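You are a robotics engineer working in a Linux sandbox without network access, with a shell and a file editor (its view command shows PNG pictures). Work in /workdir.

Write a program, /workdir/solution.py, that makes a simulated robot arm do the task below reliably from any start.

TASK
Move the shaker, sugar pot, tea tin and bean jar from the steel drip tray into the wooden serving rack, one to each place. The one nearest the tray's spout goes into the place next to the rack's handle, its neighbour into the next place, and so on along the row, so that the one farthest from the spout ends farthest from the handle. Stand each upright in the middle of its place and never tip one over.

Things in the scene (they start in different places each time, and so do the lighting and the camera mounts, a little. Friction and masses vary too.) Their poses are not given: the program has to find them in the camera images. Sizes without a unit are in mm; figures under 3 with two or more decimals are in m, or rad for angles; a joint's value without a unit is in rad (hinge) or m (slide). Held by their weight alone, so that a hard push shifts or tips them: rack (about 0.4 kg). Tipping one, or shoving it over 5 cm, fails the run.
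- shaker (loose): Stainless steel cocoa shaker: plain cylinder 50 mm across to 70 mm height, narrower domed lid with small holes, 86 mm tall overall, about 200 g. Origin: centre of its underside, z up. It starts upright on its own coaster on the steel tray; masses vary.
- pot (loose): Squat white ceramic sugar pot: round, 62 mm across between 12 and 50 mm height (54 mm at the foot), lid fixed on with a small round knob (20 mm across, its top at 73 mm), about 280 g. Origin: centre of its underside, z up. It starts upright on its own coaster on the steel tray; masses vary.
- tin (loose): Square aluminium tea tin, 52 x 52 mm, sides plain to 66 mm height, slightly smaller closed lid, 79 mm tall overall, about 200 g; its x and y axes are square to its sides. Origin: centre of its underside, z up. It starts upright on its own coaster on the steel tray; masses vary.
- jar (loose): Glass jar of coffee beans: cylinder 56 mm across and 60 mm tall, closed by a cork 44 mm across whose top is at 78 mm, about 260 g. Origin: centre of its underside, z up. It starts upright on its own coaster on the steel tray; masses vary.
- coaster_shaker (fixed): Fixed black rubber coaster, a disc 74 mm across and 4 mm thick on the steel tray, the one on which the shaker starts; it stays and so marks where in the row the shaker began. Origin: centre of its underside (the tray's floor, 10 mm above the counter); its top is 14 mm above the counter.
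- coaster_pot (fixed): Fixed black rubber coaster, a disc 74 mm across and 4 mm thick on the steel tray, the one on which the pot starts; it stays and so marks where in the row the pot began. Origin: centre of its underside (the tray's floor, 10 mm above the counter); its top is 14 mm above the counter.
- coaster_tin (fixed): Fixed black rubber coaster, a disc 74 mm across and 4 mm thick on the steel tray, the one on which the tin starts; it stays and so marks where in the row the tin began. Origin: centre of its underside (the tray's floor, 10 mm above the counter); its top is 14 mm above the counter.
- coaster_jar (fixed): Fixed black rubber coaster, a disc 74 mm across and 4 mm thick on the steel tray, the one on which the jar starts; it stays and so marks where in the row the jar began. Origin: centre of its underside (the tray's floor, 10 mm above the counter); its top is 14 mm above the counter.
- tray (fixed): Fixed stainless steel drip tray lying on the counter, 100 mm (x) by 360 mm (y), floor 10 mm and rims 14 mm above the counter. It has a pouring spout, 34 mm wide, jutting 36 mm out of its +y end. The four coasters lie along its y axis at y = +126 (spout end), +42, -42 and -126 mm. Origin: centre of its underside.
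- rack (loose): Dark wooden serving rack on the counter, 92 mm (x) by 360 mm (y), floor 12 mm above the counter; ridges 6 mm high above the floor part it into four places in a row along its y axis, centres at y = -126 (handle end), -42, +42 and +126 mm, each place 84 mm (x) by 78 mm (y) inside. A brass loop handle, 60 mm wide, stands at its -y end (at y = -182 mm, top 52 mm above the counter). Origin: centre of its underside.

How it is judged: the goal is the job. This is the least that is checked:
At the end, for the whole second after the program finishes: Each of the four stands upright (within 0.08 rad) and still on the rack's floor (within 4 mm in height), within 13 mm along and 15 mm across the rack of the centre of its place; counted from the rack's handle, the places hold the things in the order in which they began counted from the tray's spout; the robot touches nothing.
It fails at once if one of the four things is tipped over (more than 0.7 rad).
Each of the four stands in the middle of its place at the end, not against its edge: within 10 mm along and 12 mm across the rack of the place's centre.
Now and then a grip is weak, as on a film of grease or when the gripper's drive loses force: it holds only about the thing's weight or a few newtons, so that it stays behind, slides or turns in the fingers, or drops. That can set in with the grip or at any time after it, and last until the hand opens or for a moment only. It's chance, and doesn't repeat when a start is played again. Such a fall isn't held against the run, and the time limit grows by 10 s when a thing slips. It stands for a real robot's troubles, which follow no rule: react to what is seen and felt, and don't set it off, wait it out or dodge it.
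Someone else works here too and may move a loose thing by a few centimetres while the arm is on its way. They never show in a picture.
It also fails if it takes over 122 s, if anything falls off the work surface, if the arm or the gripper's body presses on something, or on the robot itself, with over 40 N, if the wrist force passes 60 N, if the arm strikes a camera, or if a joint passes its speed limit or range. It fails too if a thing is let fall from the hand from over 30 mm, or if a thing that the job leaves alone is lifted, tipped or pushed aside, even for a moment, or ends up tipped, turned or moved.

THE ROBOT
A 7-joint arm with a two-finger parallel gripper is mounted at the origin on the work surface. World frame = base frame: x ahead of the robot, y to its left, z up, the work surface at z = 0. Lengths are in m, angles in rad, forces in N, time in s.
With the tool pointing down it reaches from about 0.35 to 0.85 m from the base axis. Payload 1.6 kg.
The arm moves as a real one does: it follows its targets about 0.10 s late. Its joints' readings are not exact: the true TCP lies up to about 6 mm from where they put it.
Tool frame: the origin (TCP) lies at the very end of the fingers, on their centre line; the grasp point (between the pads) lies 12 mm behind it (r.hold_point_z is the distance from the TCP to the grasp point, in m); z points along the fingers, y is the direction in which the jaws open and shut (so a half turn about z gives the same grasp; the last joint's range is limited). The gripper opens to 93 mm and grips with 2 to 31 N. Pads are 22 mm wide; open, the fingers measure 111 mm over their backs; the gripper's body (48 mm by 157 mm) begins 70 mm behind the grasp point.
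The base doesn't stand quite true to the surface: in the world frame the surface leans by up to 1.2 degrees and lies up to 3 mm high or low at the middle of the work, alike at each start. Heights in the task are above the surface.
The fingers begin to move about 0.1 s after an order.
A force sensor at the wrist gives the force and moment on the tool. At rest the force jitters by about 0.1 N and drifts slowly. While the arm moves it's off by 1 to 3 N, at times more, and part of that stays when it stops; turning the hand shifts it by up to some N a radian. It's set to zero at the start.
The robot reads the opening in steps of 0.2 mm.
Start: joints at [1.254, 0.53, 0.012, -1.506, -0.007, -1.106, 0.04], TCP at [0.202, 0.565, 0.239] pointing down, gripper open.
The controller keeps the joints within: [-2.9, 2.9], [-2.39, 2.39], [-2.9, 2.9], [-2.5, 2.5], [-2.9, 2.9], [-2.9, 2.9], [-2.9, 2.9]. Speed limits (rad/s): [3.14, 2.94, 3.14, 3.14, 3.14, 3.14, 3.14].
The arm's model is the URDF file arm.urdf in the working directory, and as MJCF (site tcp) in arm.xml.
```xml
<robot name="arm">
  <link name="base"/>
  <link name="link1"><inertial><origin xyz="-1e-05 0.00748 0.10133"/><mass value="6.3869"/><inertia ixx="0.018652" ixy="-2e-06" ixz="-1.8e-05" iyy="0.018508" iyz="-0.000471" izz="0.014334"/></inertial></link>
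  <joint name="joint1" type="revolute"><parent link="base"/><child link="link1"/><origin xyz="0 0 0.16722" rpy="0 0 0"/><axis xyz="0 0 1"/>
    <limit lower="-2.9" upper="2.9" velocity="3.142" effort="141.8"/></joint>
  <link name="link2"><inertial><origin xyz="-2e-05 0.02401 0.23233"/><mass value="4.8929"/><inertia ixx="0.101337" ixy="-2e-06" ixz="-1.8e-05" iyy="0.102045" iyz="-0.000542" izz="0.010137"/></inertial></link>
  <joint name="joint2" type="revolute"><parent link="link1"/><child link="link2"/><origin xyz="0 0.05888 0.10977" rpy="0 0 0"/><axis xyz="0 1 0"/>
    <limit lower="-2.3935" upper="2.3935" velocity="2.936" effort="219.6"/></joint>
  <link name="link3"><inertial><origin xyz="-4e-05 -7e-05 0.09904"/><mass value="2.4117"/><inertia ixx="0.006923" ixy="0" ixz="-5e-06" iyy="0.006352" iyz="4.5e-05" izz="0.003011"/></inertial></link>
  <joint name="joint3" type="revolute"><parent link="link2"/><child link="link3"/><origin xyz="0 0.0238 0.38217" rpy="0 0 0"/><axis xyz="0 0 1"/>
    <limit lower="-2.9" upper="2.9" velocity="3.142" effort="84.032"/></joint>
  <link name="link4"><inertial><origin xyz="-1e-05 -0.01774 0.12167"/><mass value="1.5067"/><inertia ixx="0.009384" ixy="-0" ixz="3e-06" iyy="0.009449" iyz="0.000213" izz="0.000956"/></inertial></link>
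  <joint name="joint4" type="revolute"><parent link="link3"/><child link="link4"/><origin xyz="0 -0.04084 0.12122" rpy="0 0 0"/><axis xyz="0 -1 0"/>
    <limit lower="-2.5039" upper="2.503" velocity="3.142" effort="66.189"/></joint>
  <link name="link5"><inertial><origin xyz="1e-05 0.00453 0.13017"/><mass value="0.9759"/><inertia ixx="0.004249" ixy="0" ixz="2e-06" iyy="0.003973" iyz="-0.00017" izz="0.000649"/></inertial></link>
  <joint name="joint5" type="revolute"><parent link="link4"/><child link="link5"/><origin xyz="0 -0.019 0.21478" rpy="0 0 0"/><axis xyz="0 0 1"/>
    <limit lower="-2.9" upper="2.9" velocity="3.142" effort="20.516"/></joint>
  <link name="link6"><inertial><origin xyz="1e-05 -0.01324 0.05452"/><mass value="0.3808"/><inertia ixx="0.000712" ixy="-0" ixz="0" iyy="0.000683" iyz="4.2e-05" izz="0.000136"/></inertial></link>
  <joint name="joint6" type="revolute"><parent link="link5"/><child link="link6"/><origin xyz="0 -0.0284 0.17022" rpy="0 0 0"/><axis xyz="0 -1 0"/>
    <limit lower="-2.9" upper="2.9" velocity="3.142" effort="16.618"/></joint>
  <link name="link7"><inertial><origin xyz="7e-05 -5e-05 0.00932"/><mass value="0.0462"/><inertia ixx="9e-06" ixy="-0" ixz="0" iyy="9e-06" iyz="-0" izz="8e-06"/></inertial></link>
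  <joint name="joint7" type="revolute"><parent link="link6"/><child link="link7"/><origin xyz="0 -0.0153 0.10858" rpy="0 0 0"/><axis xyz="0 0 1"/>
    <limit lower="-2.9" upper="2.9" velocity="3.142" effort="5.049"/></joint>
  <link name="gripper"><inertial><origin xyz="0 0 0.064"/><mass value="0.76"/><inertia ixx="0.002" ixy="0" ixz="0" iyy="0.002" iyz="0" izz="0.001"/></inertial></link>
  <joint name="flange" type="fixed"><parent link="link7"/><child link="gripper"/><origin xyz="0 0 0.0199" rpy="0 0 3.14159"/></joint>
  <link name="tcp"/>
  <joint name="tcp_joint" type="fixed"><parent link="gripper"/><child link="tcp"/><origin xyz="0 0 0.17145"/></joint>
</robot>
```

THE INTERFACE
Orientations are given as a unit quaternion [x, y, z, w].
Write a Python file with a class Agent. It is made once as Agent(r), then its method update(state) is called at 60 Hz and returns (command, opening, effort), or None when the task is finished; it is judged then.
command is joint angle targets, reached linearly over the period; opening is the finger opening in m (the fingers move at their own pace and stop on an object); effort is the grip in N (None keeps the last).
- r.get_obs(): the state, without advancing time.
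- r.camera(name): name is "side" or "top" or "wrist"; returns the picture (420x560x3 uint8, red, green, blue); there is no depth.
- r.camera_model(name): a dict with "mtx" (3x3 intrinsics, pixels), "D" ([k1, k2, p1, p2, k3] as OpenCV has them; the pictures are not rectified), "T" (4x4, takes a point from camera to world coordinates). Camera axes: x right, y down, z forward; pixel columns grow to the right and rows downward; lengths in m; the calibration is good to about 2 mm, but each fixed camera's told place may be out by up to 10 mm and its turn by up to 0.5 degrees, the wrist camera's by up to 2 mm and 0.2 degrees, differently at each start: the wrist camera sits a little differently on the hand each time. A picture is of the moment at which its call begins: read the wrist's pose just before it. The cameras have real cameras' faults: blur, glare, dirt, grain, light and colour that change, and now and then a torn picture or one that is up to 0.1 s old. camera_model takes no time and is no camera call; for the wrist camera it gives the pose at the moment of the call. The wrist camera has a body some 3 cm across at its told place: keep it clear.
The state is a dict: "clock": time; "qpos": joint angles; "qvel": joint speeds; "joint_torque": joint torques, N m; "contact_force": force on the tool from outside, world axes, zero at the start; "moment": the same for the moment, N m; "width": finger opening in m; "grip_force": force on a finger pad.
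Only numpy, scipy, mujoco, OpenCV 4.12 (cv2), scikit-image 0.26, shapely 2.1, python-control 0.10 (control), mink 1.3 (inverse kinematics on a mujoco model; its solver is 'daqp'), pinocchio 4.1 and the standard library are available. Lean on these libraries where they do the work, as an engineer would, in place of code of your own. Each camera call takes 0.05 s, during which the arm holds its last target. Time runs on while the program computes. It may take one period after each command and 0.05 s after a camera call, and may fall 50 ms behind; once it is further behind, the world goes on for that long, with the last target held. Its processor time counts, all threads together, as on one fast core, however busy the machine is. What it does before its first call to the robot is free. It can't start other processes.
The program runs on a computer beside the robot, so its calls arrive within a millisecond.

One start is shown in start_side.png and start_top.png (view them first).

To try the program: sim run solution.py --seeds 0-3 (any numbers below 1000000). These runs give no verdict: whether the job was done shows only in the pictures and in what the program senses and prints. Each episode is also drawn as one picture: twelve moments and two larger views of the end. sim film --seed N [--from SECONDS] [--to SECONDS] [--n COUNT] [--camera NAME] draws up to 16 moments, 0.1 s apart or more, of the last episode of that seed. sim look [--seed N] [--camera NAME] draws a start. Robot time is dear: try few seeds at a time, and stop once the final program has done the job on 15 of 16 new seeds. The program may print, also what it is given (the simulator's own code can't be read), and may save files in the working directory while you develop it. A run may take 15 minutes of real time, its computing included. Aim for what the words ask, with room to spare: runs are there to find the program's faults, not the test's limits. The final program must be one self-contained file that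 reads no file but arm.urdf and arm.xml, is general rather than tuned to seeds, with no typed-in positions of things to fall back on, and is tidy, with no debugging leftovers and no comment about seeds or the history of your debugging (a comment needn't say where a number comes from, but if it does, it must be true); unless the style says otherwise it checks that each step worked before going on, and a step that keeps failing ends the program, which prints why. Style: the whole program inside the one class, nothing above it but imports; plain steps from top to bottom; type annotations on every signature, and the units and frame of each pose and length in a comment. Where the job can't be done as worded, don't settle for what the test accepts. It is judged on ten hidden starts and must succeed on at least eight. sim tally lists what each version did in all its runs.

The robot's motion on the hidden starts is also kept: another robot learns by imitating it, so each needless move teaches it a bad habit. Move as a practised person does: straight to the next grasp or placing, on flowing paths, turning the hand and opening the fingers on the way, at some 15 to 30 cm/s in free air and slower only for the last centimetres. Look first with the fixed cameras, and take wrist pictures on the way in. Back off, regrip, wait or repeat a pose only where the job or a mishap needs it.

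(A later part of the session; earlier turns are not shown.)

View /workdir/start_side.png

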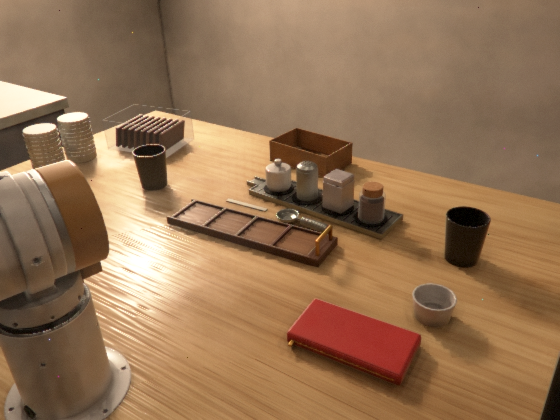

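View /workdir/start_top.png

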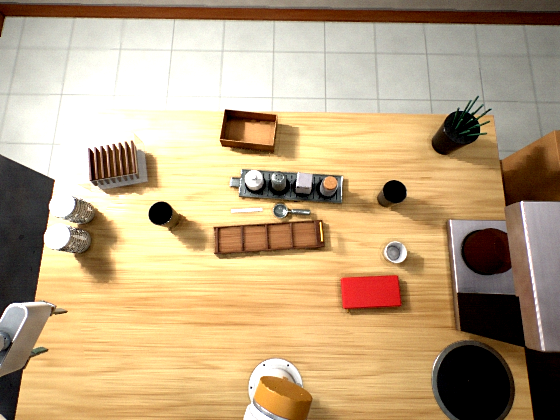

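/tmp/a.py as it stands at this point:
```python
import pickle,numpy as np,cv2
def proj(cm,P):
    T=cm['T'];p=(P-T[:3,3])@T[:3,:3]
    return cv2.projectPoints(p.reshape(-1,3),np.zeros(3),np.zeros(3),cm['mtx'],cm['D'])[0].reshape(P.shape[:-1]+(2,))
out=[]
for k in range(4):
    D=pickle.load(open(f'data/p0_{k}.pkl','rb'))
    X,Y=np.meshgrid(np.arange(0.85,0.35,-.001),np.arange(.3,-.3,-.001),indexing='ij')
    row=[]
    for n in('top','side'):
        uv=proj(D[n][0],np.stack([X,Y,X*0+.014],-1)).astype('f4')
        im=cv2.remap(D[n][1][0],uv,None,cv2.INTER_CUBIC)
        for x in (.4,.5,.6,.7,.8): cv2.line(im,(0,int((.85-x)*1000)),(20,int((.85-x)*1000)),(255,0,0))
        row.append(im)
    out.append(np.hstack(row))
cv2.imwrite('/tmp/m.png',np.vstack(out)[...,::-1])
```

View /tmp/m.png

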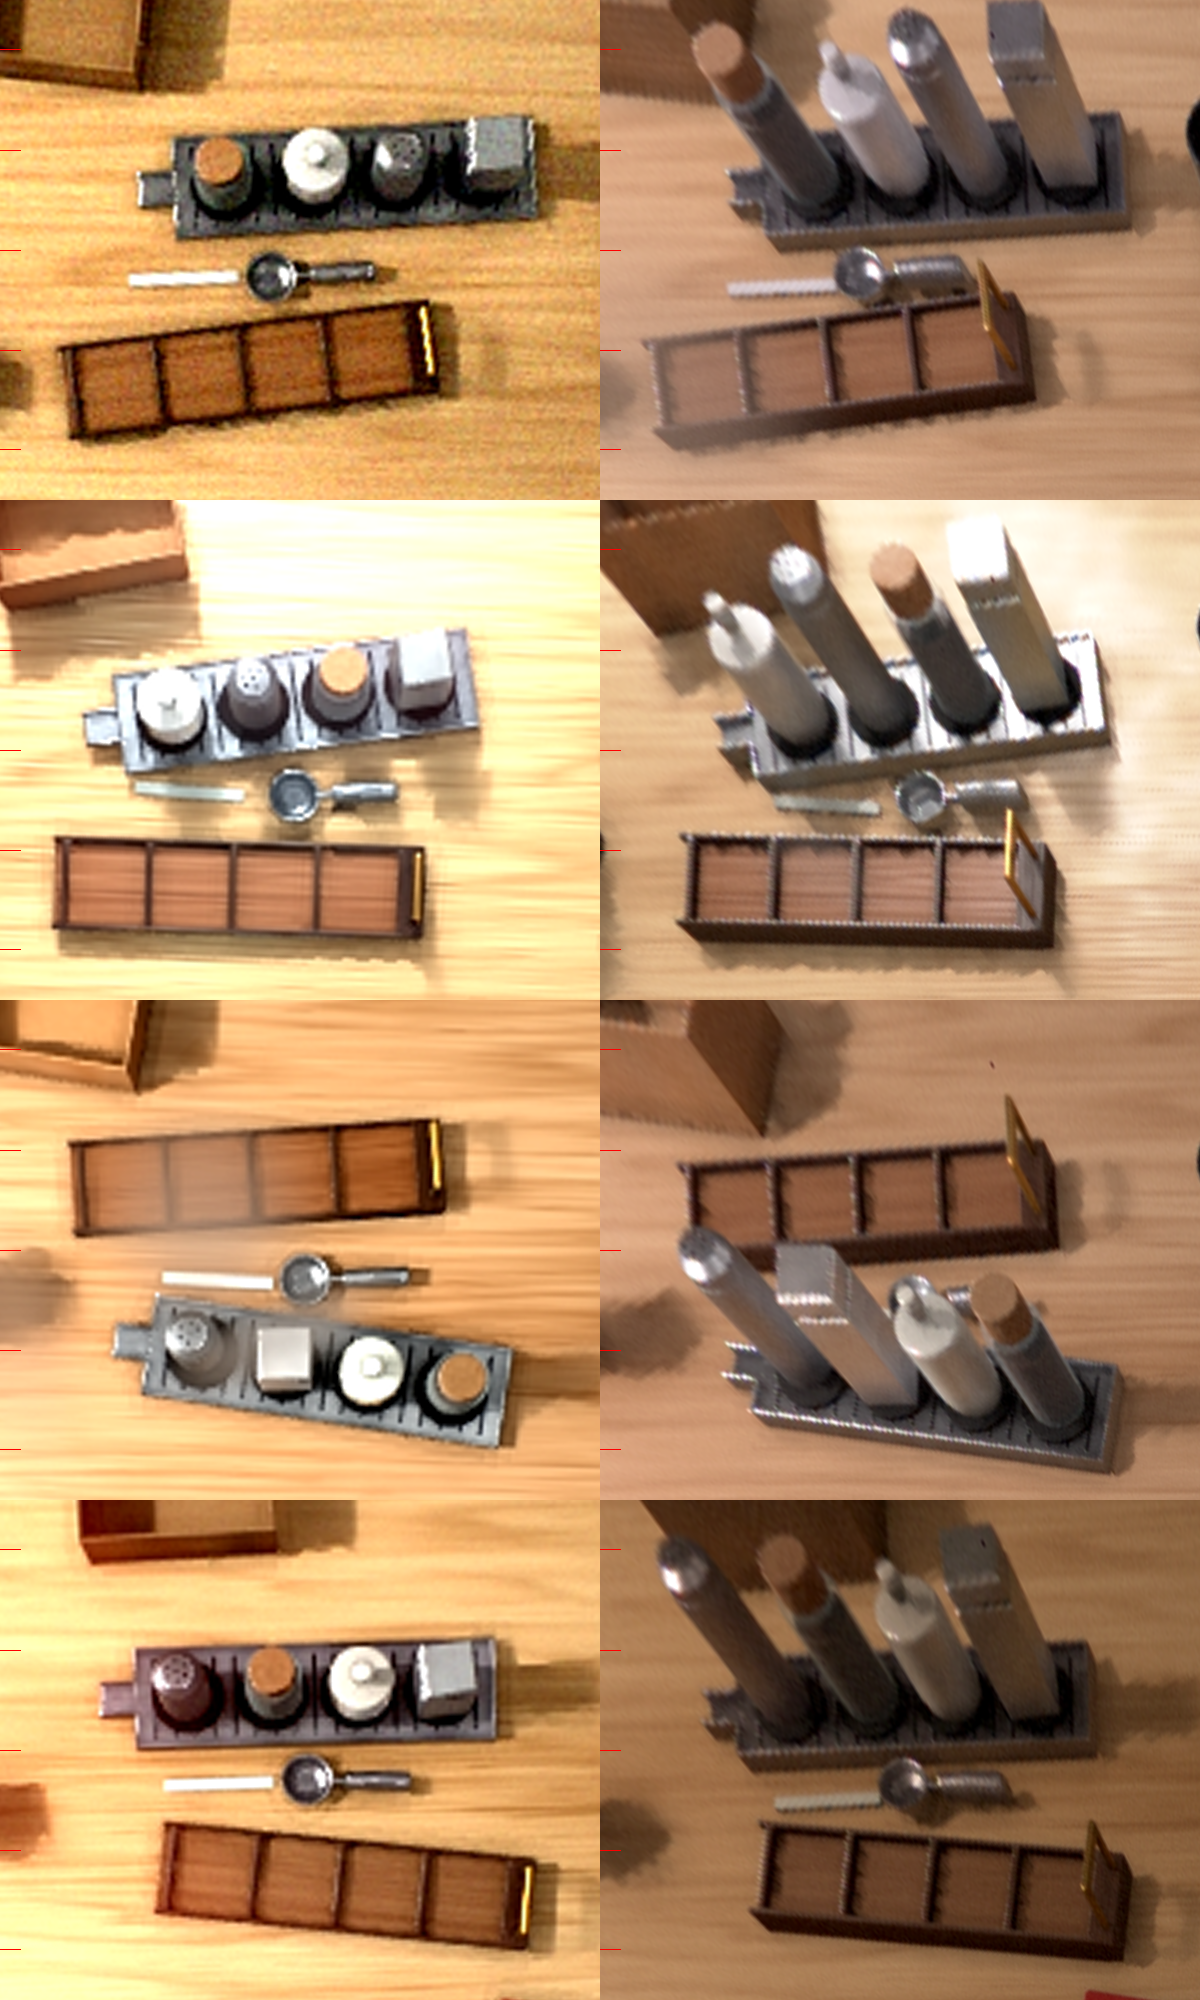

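```bash
cd /workdir; cat > dev/coarse.py <<'E'
import numpy as np, cv2
cv2.setNumThreads(1)
def proj(cm,P):
    T=cm['T'];p=(P-T[:3,3])@T[:3,:3]
    x=p[...,0]/p[...,2];y=p[...,1]/p[...,2];k1,k2,p1,p2,k3=cm['D'];r=x*x+y*y
    f=1+r*(k1+r*(k2+r*k3));K=cm['mtx']
    return np.stack([K[0,0]*(x*f+2*p1*x*y+p2*(r+2*x*x))+K[0,2],K[1,1]*(y*f+p1*(r+2*y*y)+2*p2*x*y)+K[1,2]],-1)
def coarse(img,cm):
    c=.004
    xs=np.arange(.15,1.0,c);ys=np.arange(-.6,.6,c)
    X,Y=np.meshgrid(xs,ys,indexing='ij')
    o=cv2.remap(img,proj(cm,np.stack([X,Y,X*0+.014],-1)).astype('f4'),None,cv2.INTER_LINEAR,borderMode=cv2.BORDER_REPLICATE).astype('f4')
    L=np.log(o+20)
    light=cv2.GaussianBlur(L.mean(2),(0,0),.7); grey=cv2.GaussianBlur(L[...,2]-L[...,0]-0.3*L.mean(2),(0,0),.7)
    g=np.arange(-54,55)*c;A,B=np.meshgrid(g,g,indexing='ij')
    best={'rack':(-1,),'tray':(-1,)}
    for yaw in np.radians(np.arange(-90,90,4)):
        u=A*np.cos(yaw)+B*np.sin(yaw);v=-A*np.sin(yaw)+B*np.cos(yaw)
        au,av=abs(u),abs(v)
        win=(au<.066)&(av<.2)
        rack=np.where((au<.047)&(av<.182),np.where((au<.040)&(abs((av%.084)-.042)<.038)&(av<.165),-.4,-1),0)
        tray=np.where((au<.05)&(av<.18),1.,0)
        for n,t,f in(('rack',rack,light),('tray',tray,grey)):
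            t=((t-t[win].mean())*win).astype('f4')
            w=win.astype('f4')
            num=cv2.matchTemplate(f,t,cv2.TM_CCORR);m=cv2.matchTemplate(f,w,cv2.TM_CCORR);q=cv2.matchTemplate(f*f,w,cv2.TM_CCORR)
            s=num/np.sqrt(np.maximum(q-m*m/w.sum(),1)*(t*t).sum())
            i,j=np.unravel_index(s.argmax(),s.shape)
            if s[i,j]>best[n][0]:best[n]=(s[i,j],xs[i+54],ys[j+54],yaw)
    return best
if __name__=='__main__':
    import pickle,time
    for k in range(4):
        D=pickle.load(open(f'data/p0_{k}.pkl','rb'));t=time.time()
        print({a:np.round(b,3).tolist() for a,b in coarse(D['top'][1][0],D['top'][0]).items()},time.time()-t)
E
python dev/coarse.py
```

```text
{'rack': [0.682, 0.478, 0.056, 0.105], 'tray': [0.747, 0.674, -0.056, 0.035]} 0.2687203884124756
{'rack': [0.637, 0.458, 0.064, -0.035], 'tray': [0.706, 0.646, 0.008, 0.105]} 0.26111769676208496
{'rack': [0.566, 0.674, 0.048, 0.035], 'tray': [0.726, 0.478, -0.028, -0.175]} 0.255540132522583
{'rack': [0.78, 0.466, -0.044, -0.105], 'tray': [0.762, 0.658, -0.016, 0.035]} 0.257244348526001
```

```bash
cd /workdir; (cat dev/coarse.py | sed '/^if __name__/,$d'; cat <<'E'
import mujoco, mink, pickle, os
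class Agent:
    def __init__(self, r):
        self.r=r
        self.m=mujoco.MjModel.from_xml_path('arm.xml')
        self.cfg=mink.Configuration(self.m)
        self.task=mink.FrameTask('tcp','site',1.,.5)
        self.post=mink.PostureTask(self.m,cost=np.array([0,0,.05,0,0,0,0]))
        self.post.set_target(np.zeros(7))
        self.g=self.run();self.log=[];self.pics=[];self.open=.093;self.eff=20
    def ik(self,p):
        c,s=np.cos(p[3]),np.sin(p[3]);T=np.eye(4);T[:3,:3]=[[c,s,0],[s,-c,0],[0,0,-1]];T[:3,3]=p[:3]
        self.task.set_target(mink.SE3.from_matrix(T))
        for _ in range(2):
            self.cfg.integrate_inplace(mink.solve_ik(self.cfg,[self.task,self.post],1.,'daqp',damping=1e-6),1.)
        return self.cfg.q.copy()
    def update(self,s):
        self.s=s
        try: next(self.g)
        except StopIteration:
            pickle.dump(dict(log=self.log,pics=self.pics,best=self.best),open(f"/workdir/data/p1_{int(self.pics[0][3].astype(int).sum()%100000)}.pkl",'wb'));return None
        q=self.ik(self.p);self.log.append((s,q,self.p.copy()))
        return q,self.open,self.eff
    def pic(self,n,tag):
        o=self.r.get_obs();cm=self.r.camera_model(n);im=self.r.camera(n);self.pics.append((n,tag,cm,im,o));return im,cm
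    def go(self,p,every=0):
        a=self.p.copy();p=np.array(p);T=max(.6,np.linalg.norm((p-a)[:3])/.18);t0=self.s['clock'];k=0
        while True:
            u=min(1,(self.s['clock']+1/60-t0)/T);self.p=a+(p-a)*(10*u**3-15*u**4+6*u**5);yield
            k+=1
            if every and k%every==0:self.pic('wrist','mv');self.s=self.r.get_obs()
            if u>=1:break
    def run(self):
        self.cfg.update(self.s['qpos']);T=self.cfg.get_transform_frame_to_world('tcp','site').as_matrix()
        self.p=np.r_[T[:3,3],np.arctan2(T[1,0],T[0,0])]
        b=self.best=coarse(*self.pic('top','start'));self.pic('side','start');yield
        def at(n,v,z):
            _,x,y,a=b[n];return [x-v*np.sin(a),y+v*np.cos(a),z,a+np.pi/2]
        yield from self.go(at('tray',.126,.17),20)
        for n,v,z in[('tray',.126,.125),('tray',.042,.125),('tray',-.042,.125),('tray',-.126,.125),('rack',-.126,.125),('rack',.042,.10)]:
            yield from self.go(at(n,v,z),20)
            for _ in range(10):yield
            self.pic('wrist',f'{n}{v}')
        self.pic('top','end');self.pic('side','end')
E
) > dev/probe1.py; time sim run dev/probe1.py --seeds 0-5; ls data pics
```

```text
seed 0: ran (10.62 s, 0.24 s of it while the program computed)
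  peaks (forces smoothed over 0.04 s; joint_speed as a share of its limit): {'wrist_N': 1.95, 'joint_speed': 0.31}
seed 1: ran (10.86 s, 0.23 s of it while the program computed)
  peaks (forces smoothed over 0.04 s; joint_speed as a share of its limit): {'wrist_N': 1.98, 'joint_speed': 0.36}
seed 2: ran (11.22 s, 0.21 s of it while the program computed)
  peaks (forces smoothed over 0.04 s; joint_speed as a share of its limit): {'wrist_N': 2.0, 'joint_speed': 0.36}; upsets: ['rack was moved 19 mm at 8.2 s']
seed 3: ran (10.98 s, 0.23 s of it while the program computed)
  peaks (forces smoothed over 0.04 s; joint_speed as a share of its limit): {'wrist_N': 2.03, 'joint_speed': 0.34}; upsets: ['rack was moved 25 mm at 3.0 s']
seed 4: ran (10.1 s, 0.2 s of it while the program computed)
  peaks (forces smoothed over 0.04 s; joint_speed as a share of its limit): {'wrist_N': 2.02, 'joint_speed': 0.36}
seed 5: ran (10.99 s, 0.23 s of it while the program computed)
  peaks (forces smoothed over 0.04 s; joint_speed as a share of its limit): {'wrist_N': 2.02, 'joint_speed': 0.36}
seed 0 drawn, picture: /workdir/pics/film_10_0.png
seed 1 drawn, picture: /workdir/pics/film_10_1.png
seed 2 drawn, picture: /workdir/pics/film_10_2.png
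seed 3 drawn, picture: /workdir/pics/film_10_3.png
seed 4 drawn, picture: /workdir/pics/film_10_4.png
seed 5 drawn, picture: /workdir/pics/film_10_5.png
6 run
data:
p0_0.pkl
p0_1.pkl
p0_2.pkl
p0_3.pkl
p1_29627.pkl
p1_44688.pkl
p1_51662.pkl
p1_54000.pkl
p1_56639.pkl
p1_93690.pkl

pics:
film_10_0.png
film_10_1.png
film_10_2.png
film_10_3.png
film_10_4.png
film_10_5.png
look_1.png
look_10.png
look_11.png
look_12.png
look_13.png
look_14.png
look_15.png
look_2.png
look_3.png
look_4.png
look_5.png
look_6.png
look_7.png
look_8.png
look_9.png

real	0m34.550s
user	0m0.029s
sys	0m0.000s
```

```bash
cd /workdir; cat > /tmp/a.py <<'E'
import pickle,numpy as np,cv2,glob
fs=sorted(glob.glob('data/p1_*'))
for j in range(2):
  rows=[]
  for f in fs[3*j:3*j+3]:
    D=pickle.load(open(f,'rb'))
    P=[p for p in D['pics'] if p[0]=='wrist']
    S=[p[3] for p in P if p[1]!='mv']
    rows.append(np.hstack([S[0],S[2],S[5]]))
  cv2.imwrite(f'/tmp/m{j}.png',np.vstack(rows)[...,::-1])
D=pickle.load(open(fs[0],'rb'))
P=[p[3] for p in D['pics'] if p[0]=='wrist'][5:14]
cv2.imwrite(f'/tmp/m2.png',np.vstack([np.hstack(P[i:i+3]) for i in (0,3,6)])[...,::-1])
E
python /tmp/a.py; python -c "import matplotlib"
```

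View /tmp/m0.png

View /tmp/m1.png

View /tmp/m2.png

View /workdir/pics/film_10_2.png

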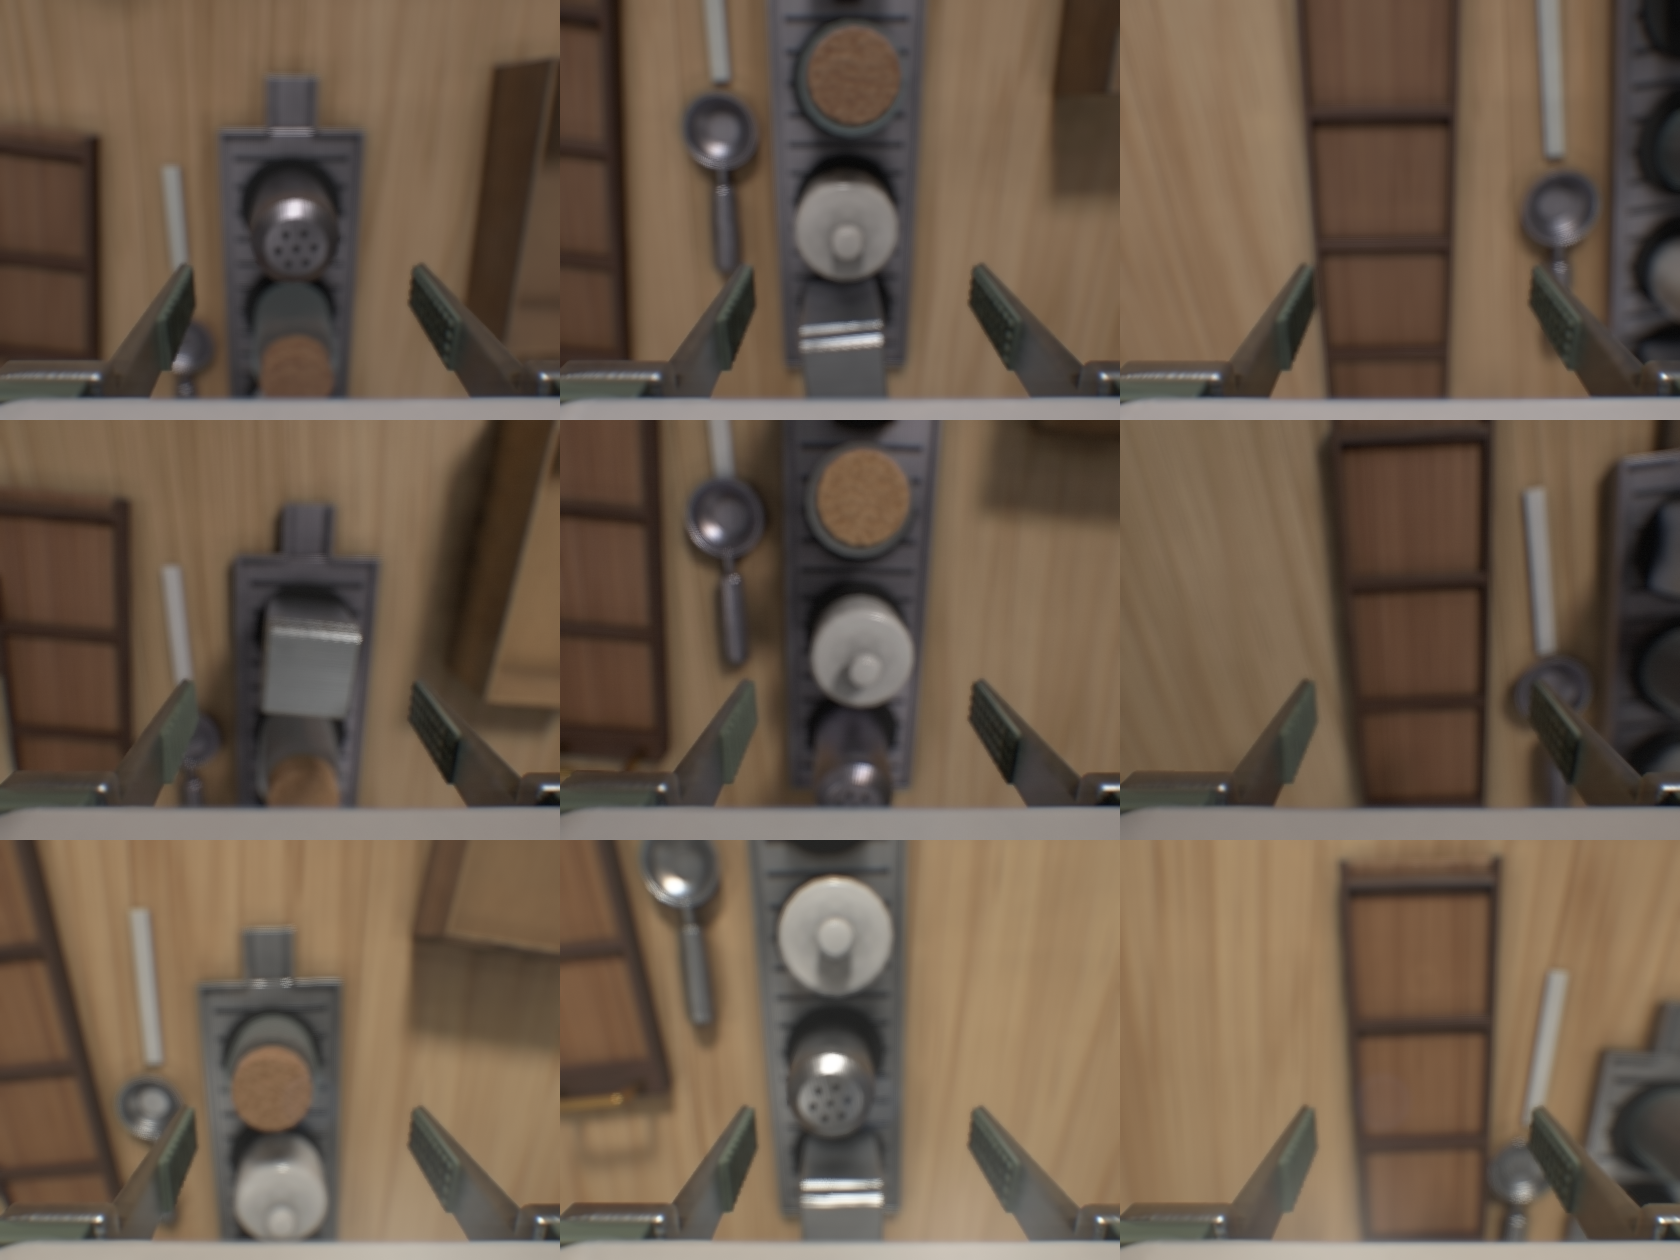

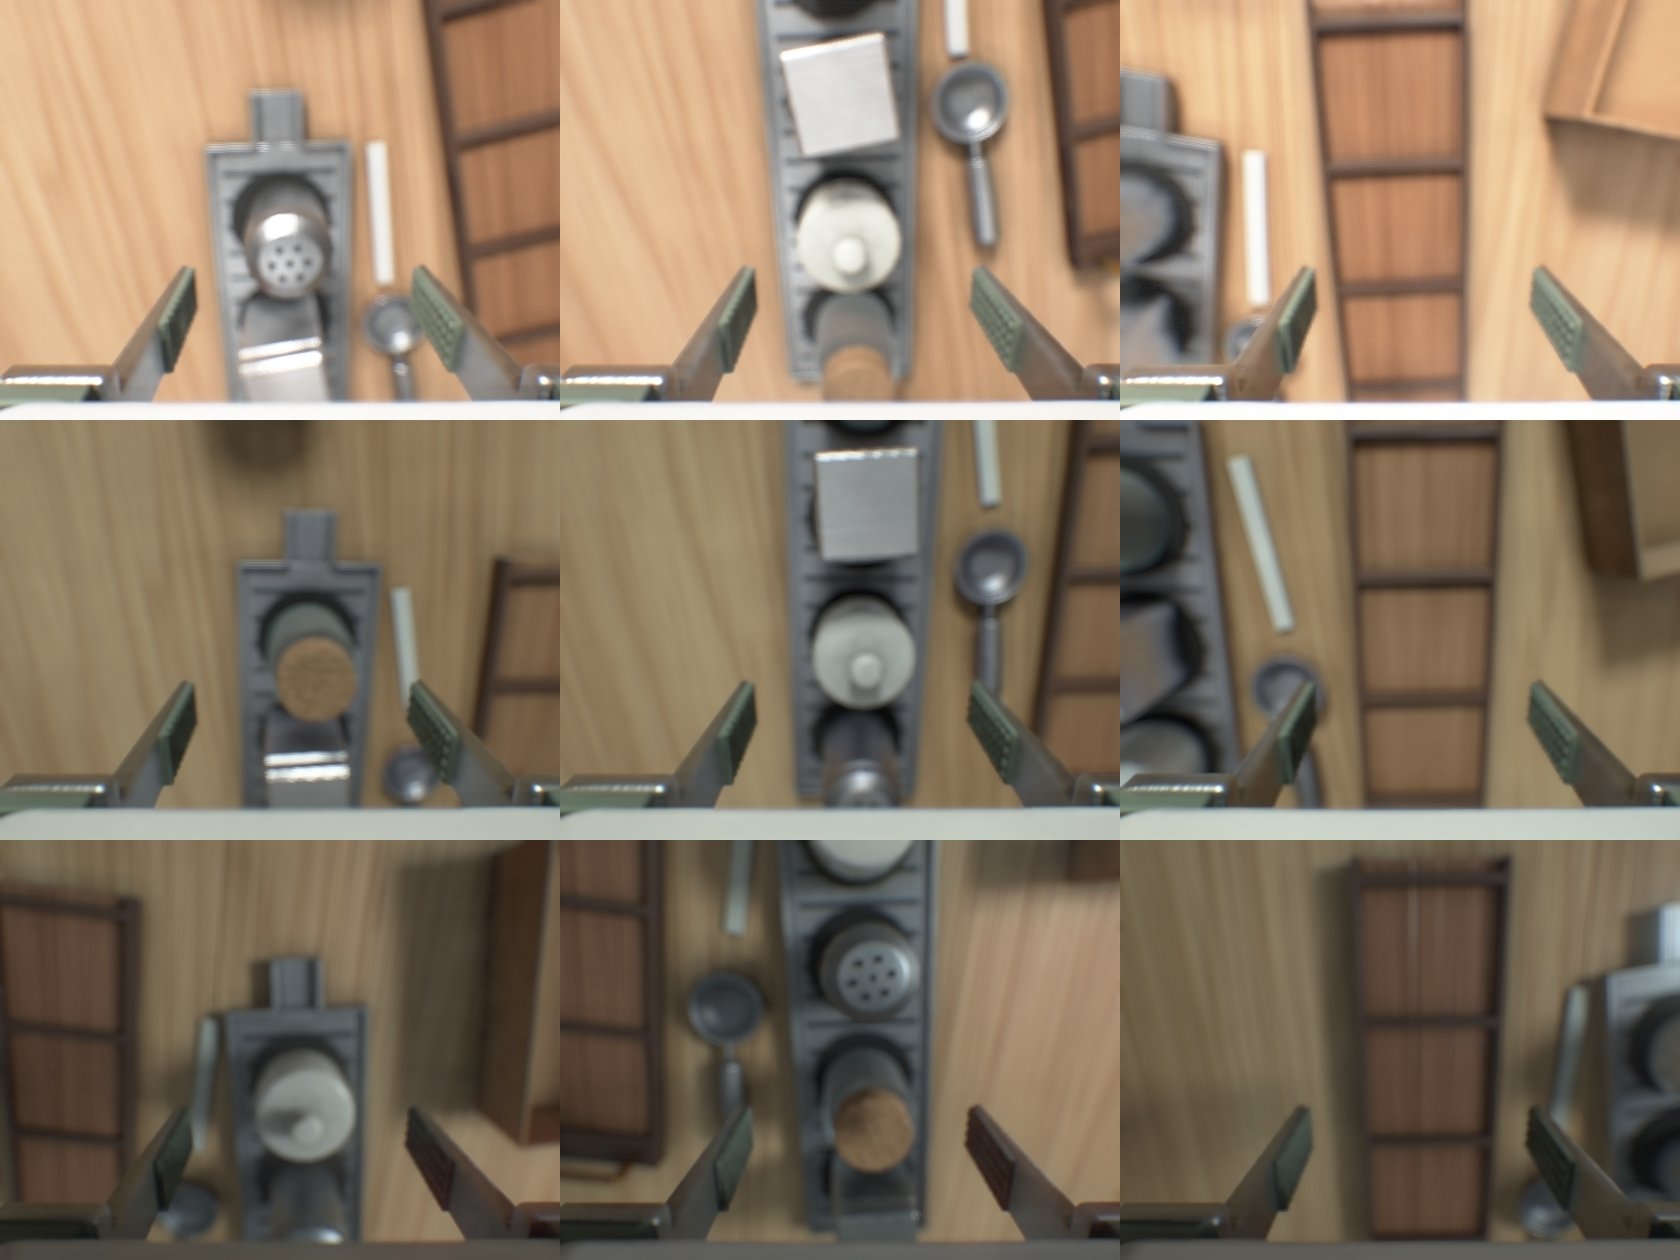

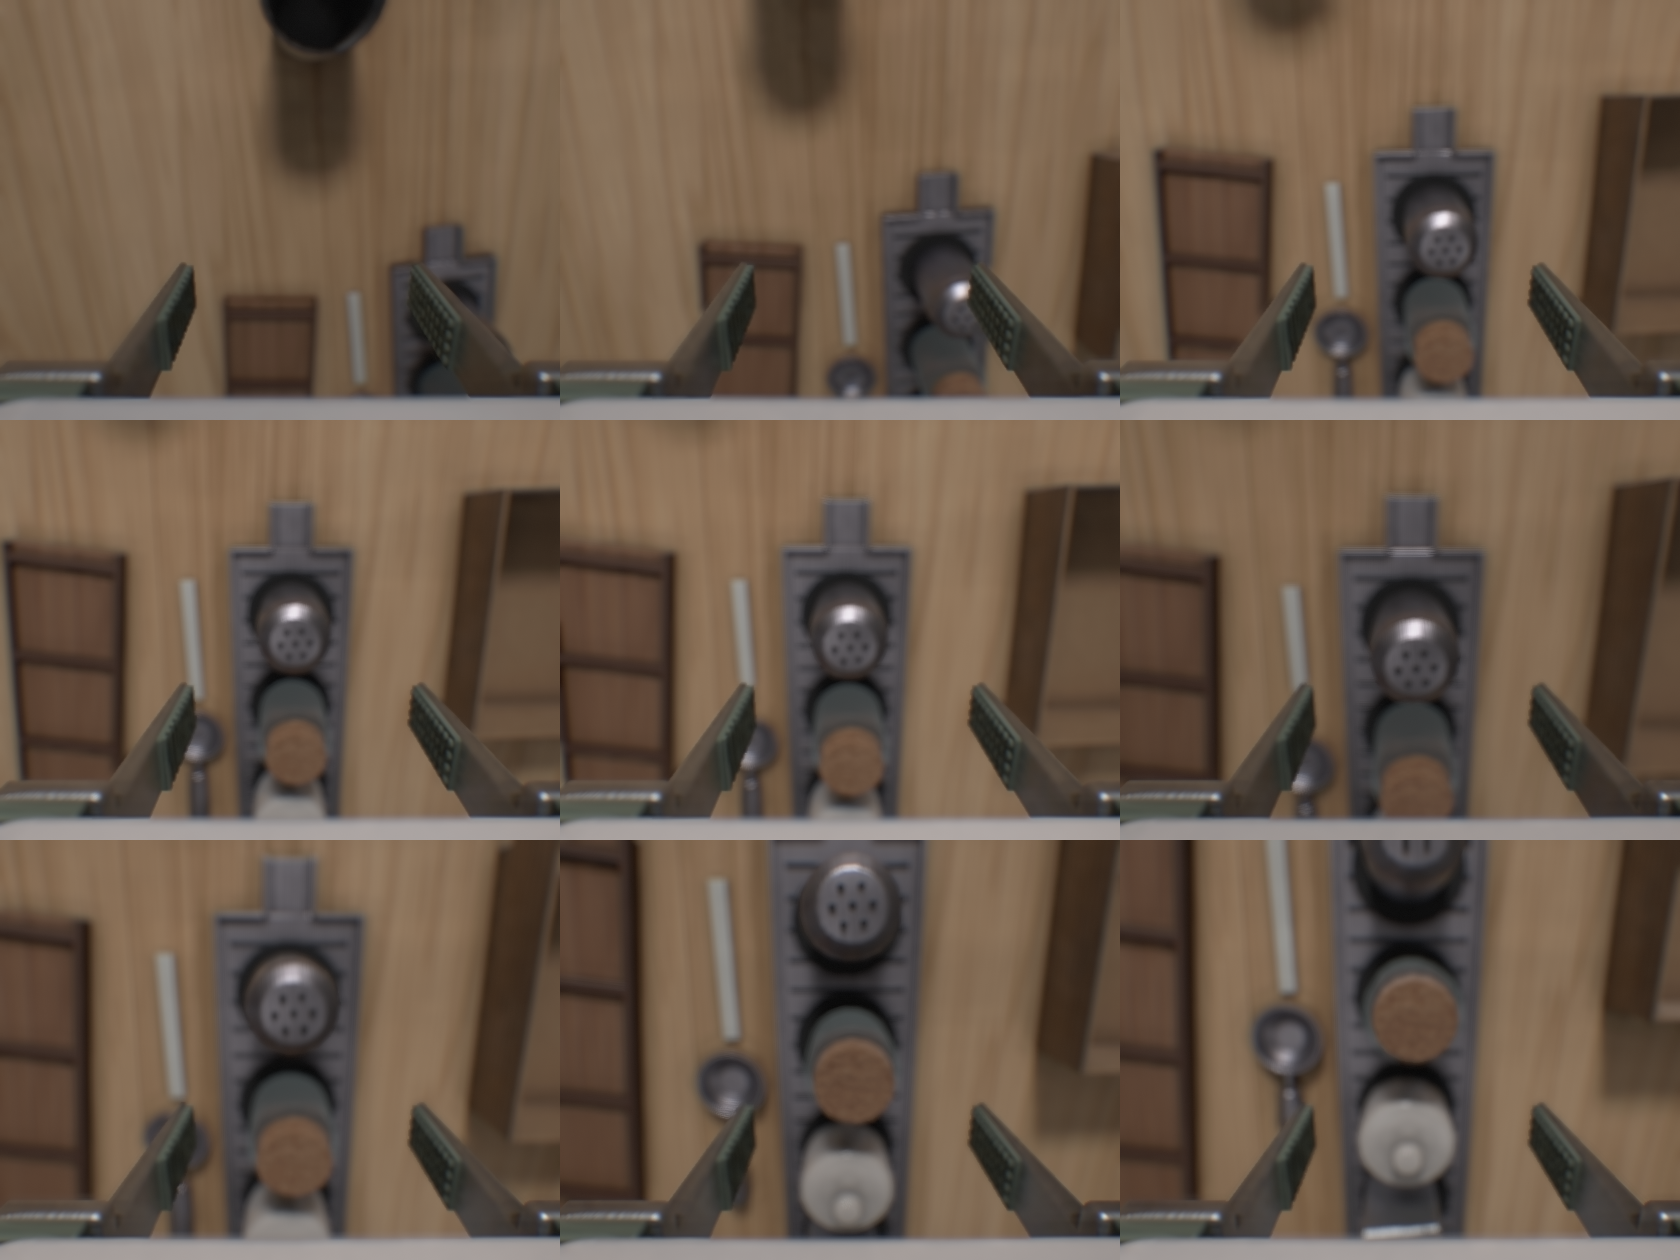

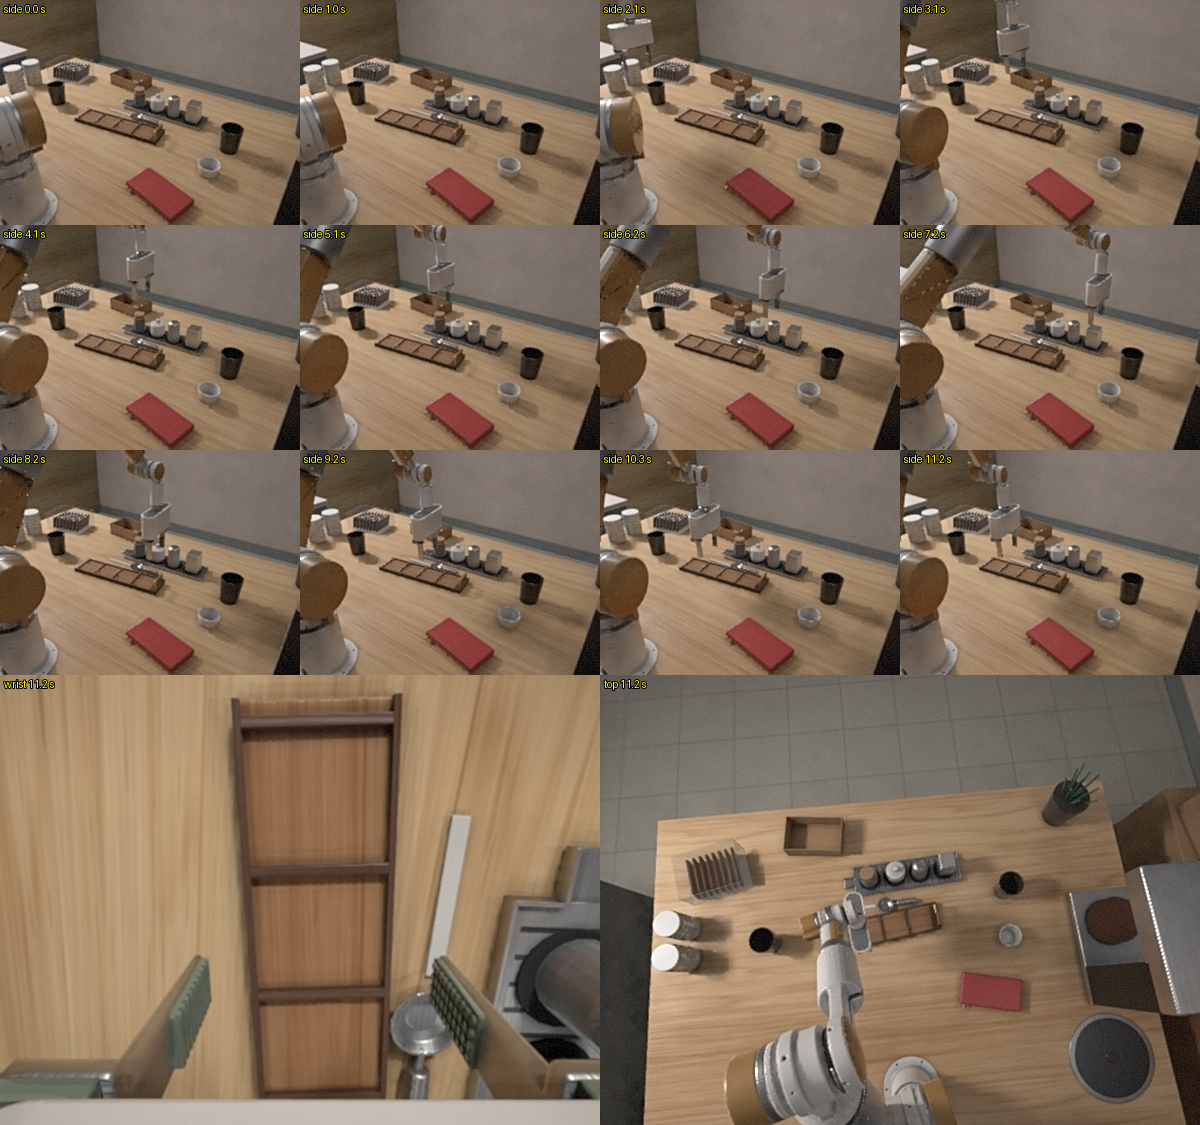

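```bash
cd /workdir; cat > /tmp/a.py <<'E'
import pickle,numpy as np,cv2,glob,mujoco
import matplotlib; matplotlib.use('agg'); import matplotlib.pyplot as plt
m=mujoco.MjModel.from_xml_path('arm.xml');d=mujoco.MjData(m)
def fk(q): d.qpos[:]=q;mujoco.mj_kinematics(m,d);return d.site_xpos[0].copy()
fs=sorted(glob.glob('data/p1_*'))
D=pickle.load(open(fs[0],'rb'));L=D['log']
t=np.array([l[0]['clock'] for l in L]);p=np.array([fk(l[0]['qpos']) for l in L]);c=np.array([l[2][:3] for l in L]);F=np.array([l[0]['contact_force'] for l in L])
f,a=plt.subplots(4,figsize=(16,12))
a[0].plot(t,c-p);a[1].plot(t[1:],np.diff(p,axis=0)/np.diff(t)[:,None],'.-');a[1].plot(t[1:],np.diff(c,axis=0)/np.diff(t)[:,None],lw=.4);a[1].set_ylim(-.4,.4);a[2].plot(t,F);a[3].plot(t,[l[0]['moment'] for l in L])
for x in a:x.grid()
plt.tight_layout();plt.savefig('/tmp/m.png')
rows=[]
for f in fs:
    D=pickle.load(open(f,'rb'))
    S=[p[3] for p in D['pics'] if p[0]=='wrist' and p[1]!='mv'][:4]
    rows.append(np.hstack([cv2.resize(s[140:320,210:370],None,fx=2.5,fy=2.5,interpolation=cv2.INTER_CUBIC) for s in S]))
cv2.imwrite('/tmp/m1.png',np.vstack([rows[i] for i in(0,2,3,5)])[...,::-1])
E
python /tmp/a.py
```

View /tmp/m.png

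View /tmp/m1.png

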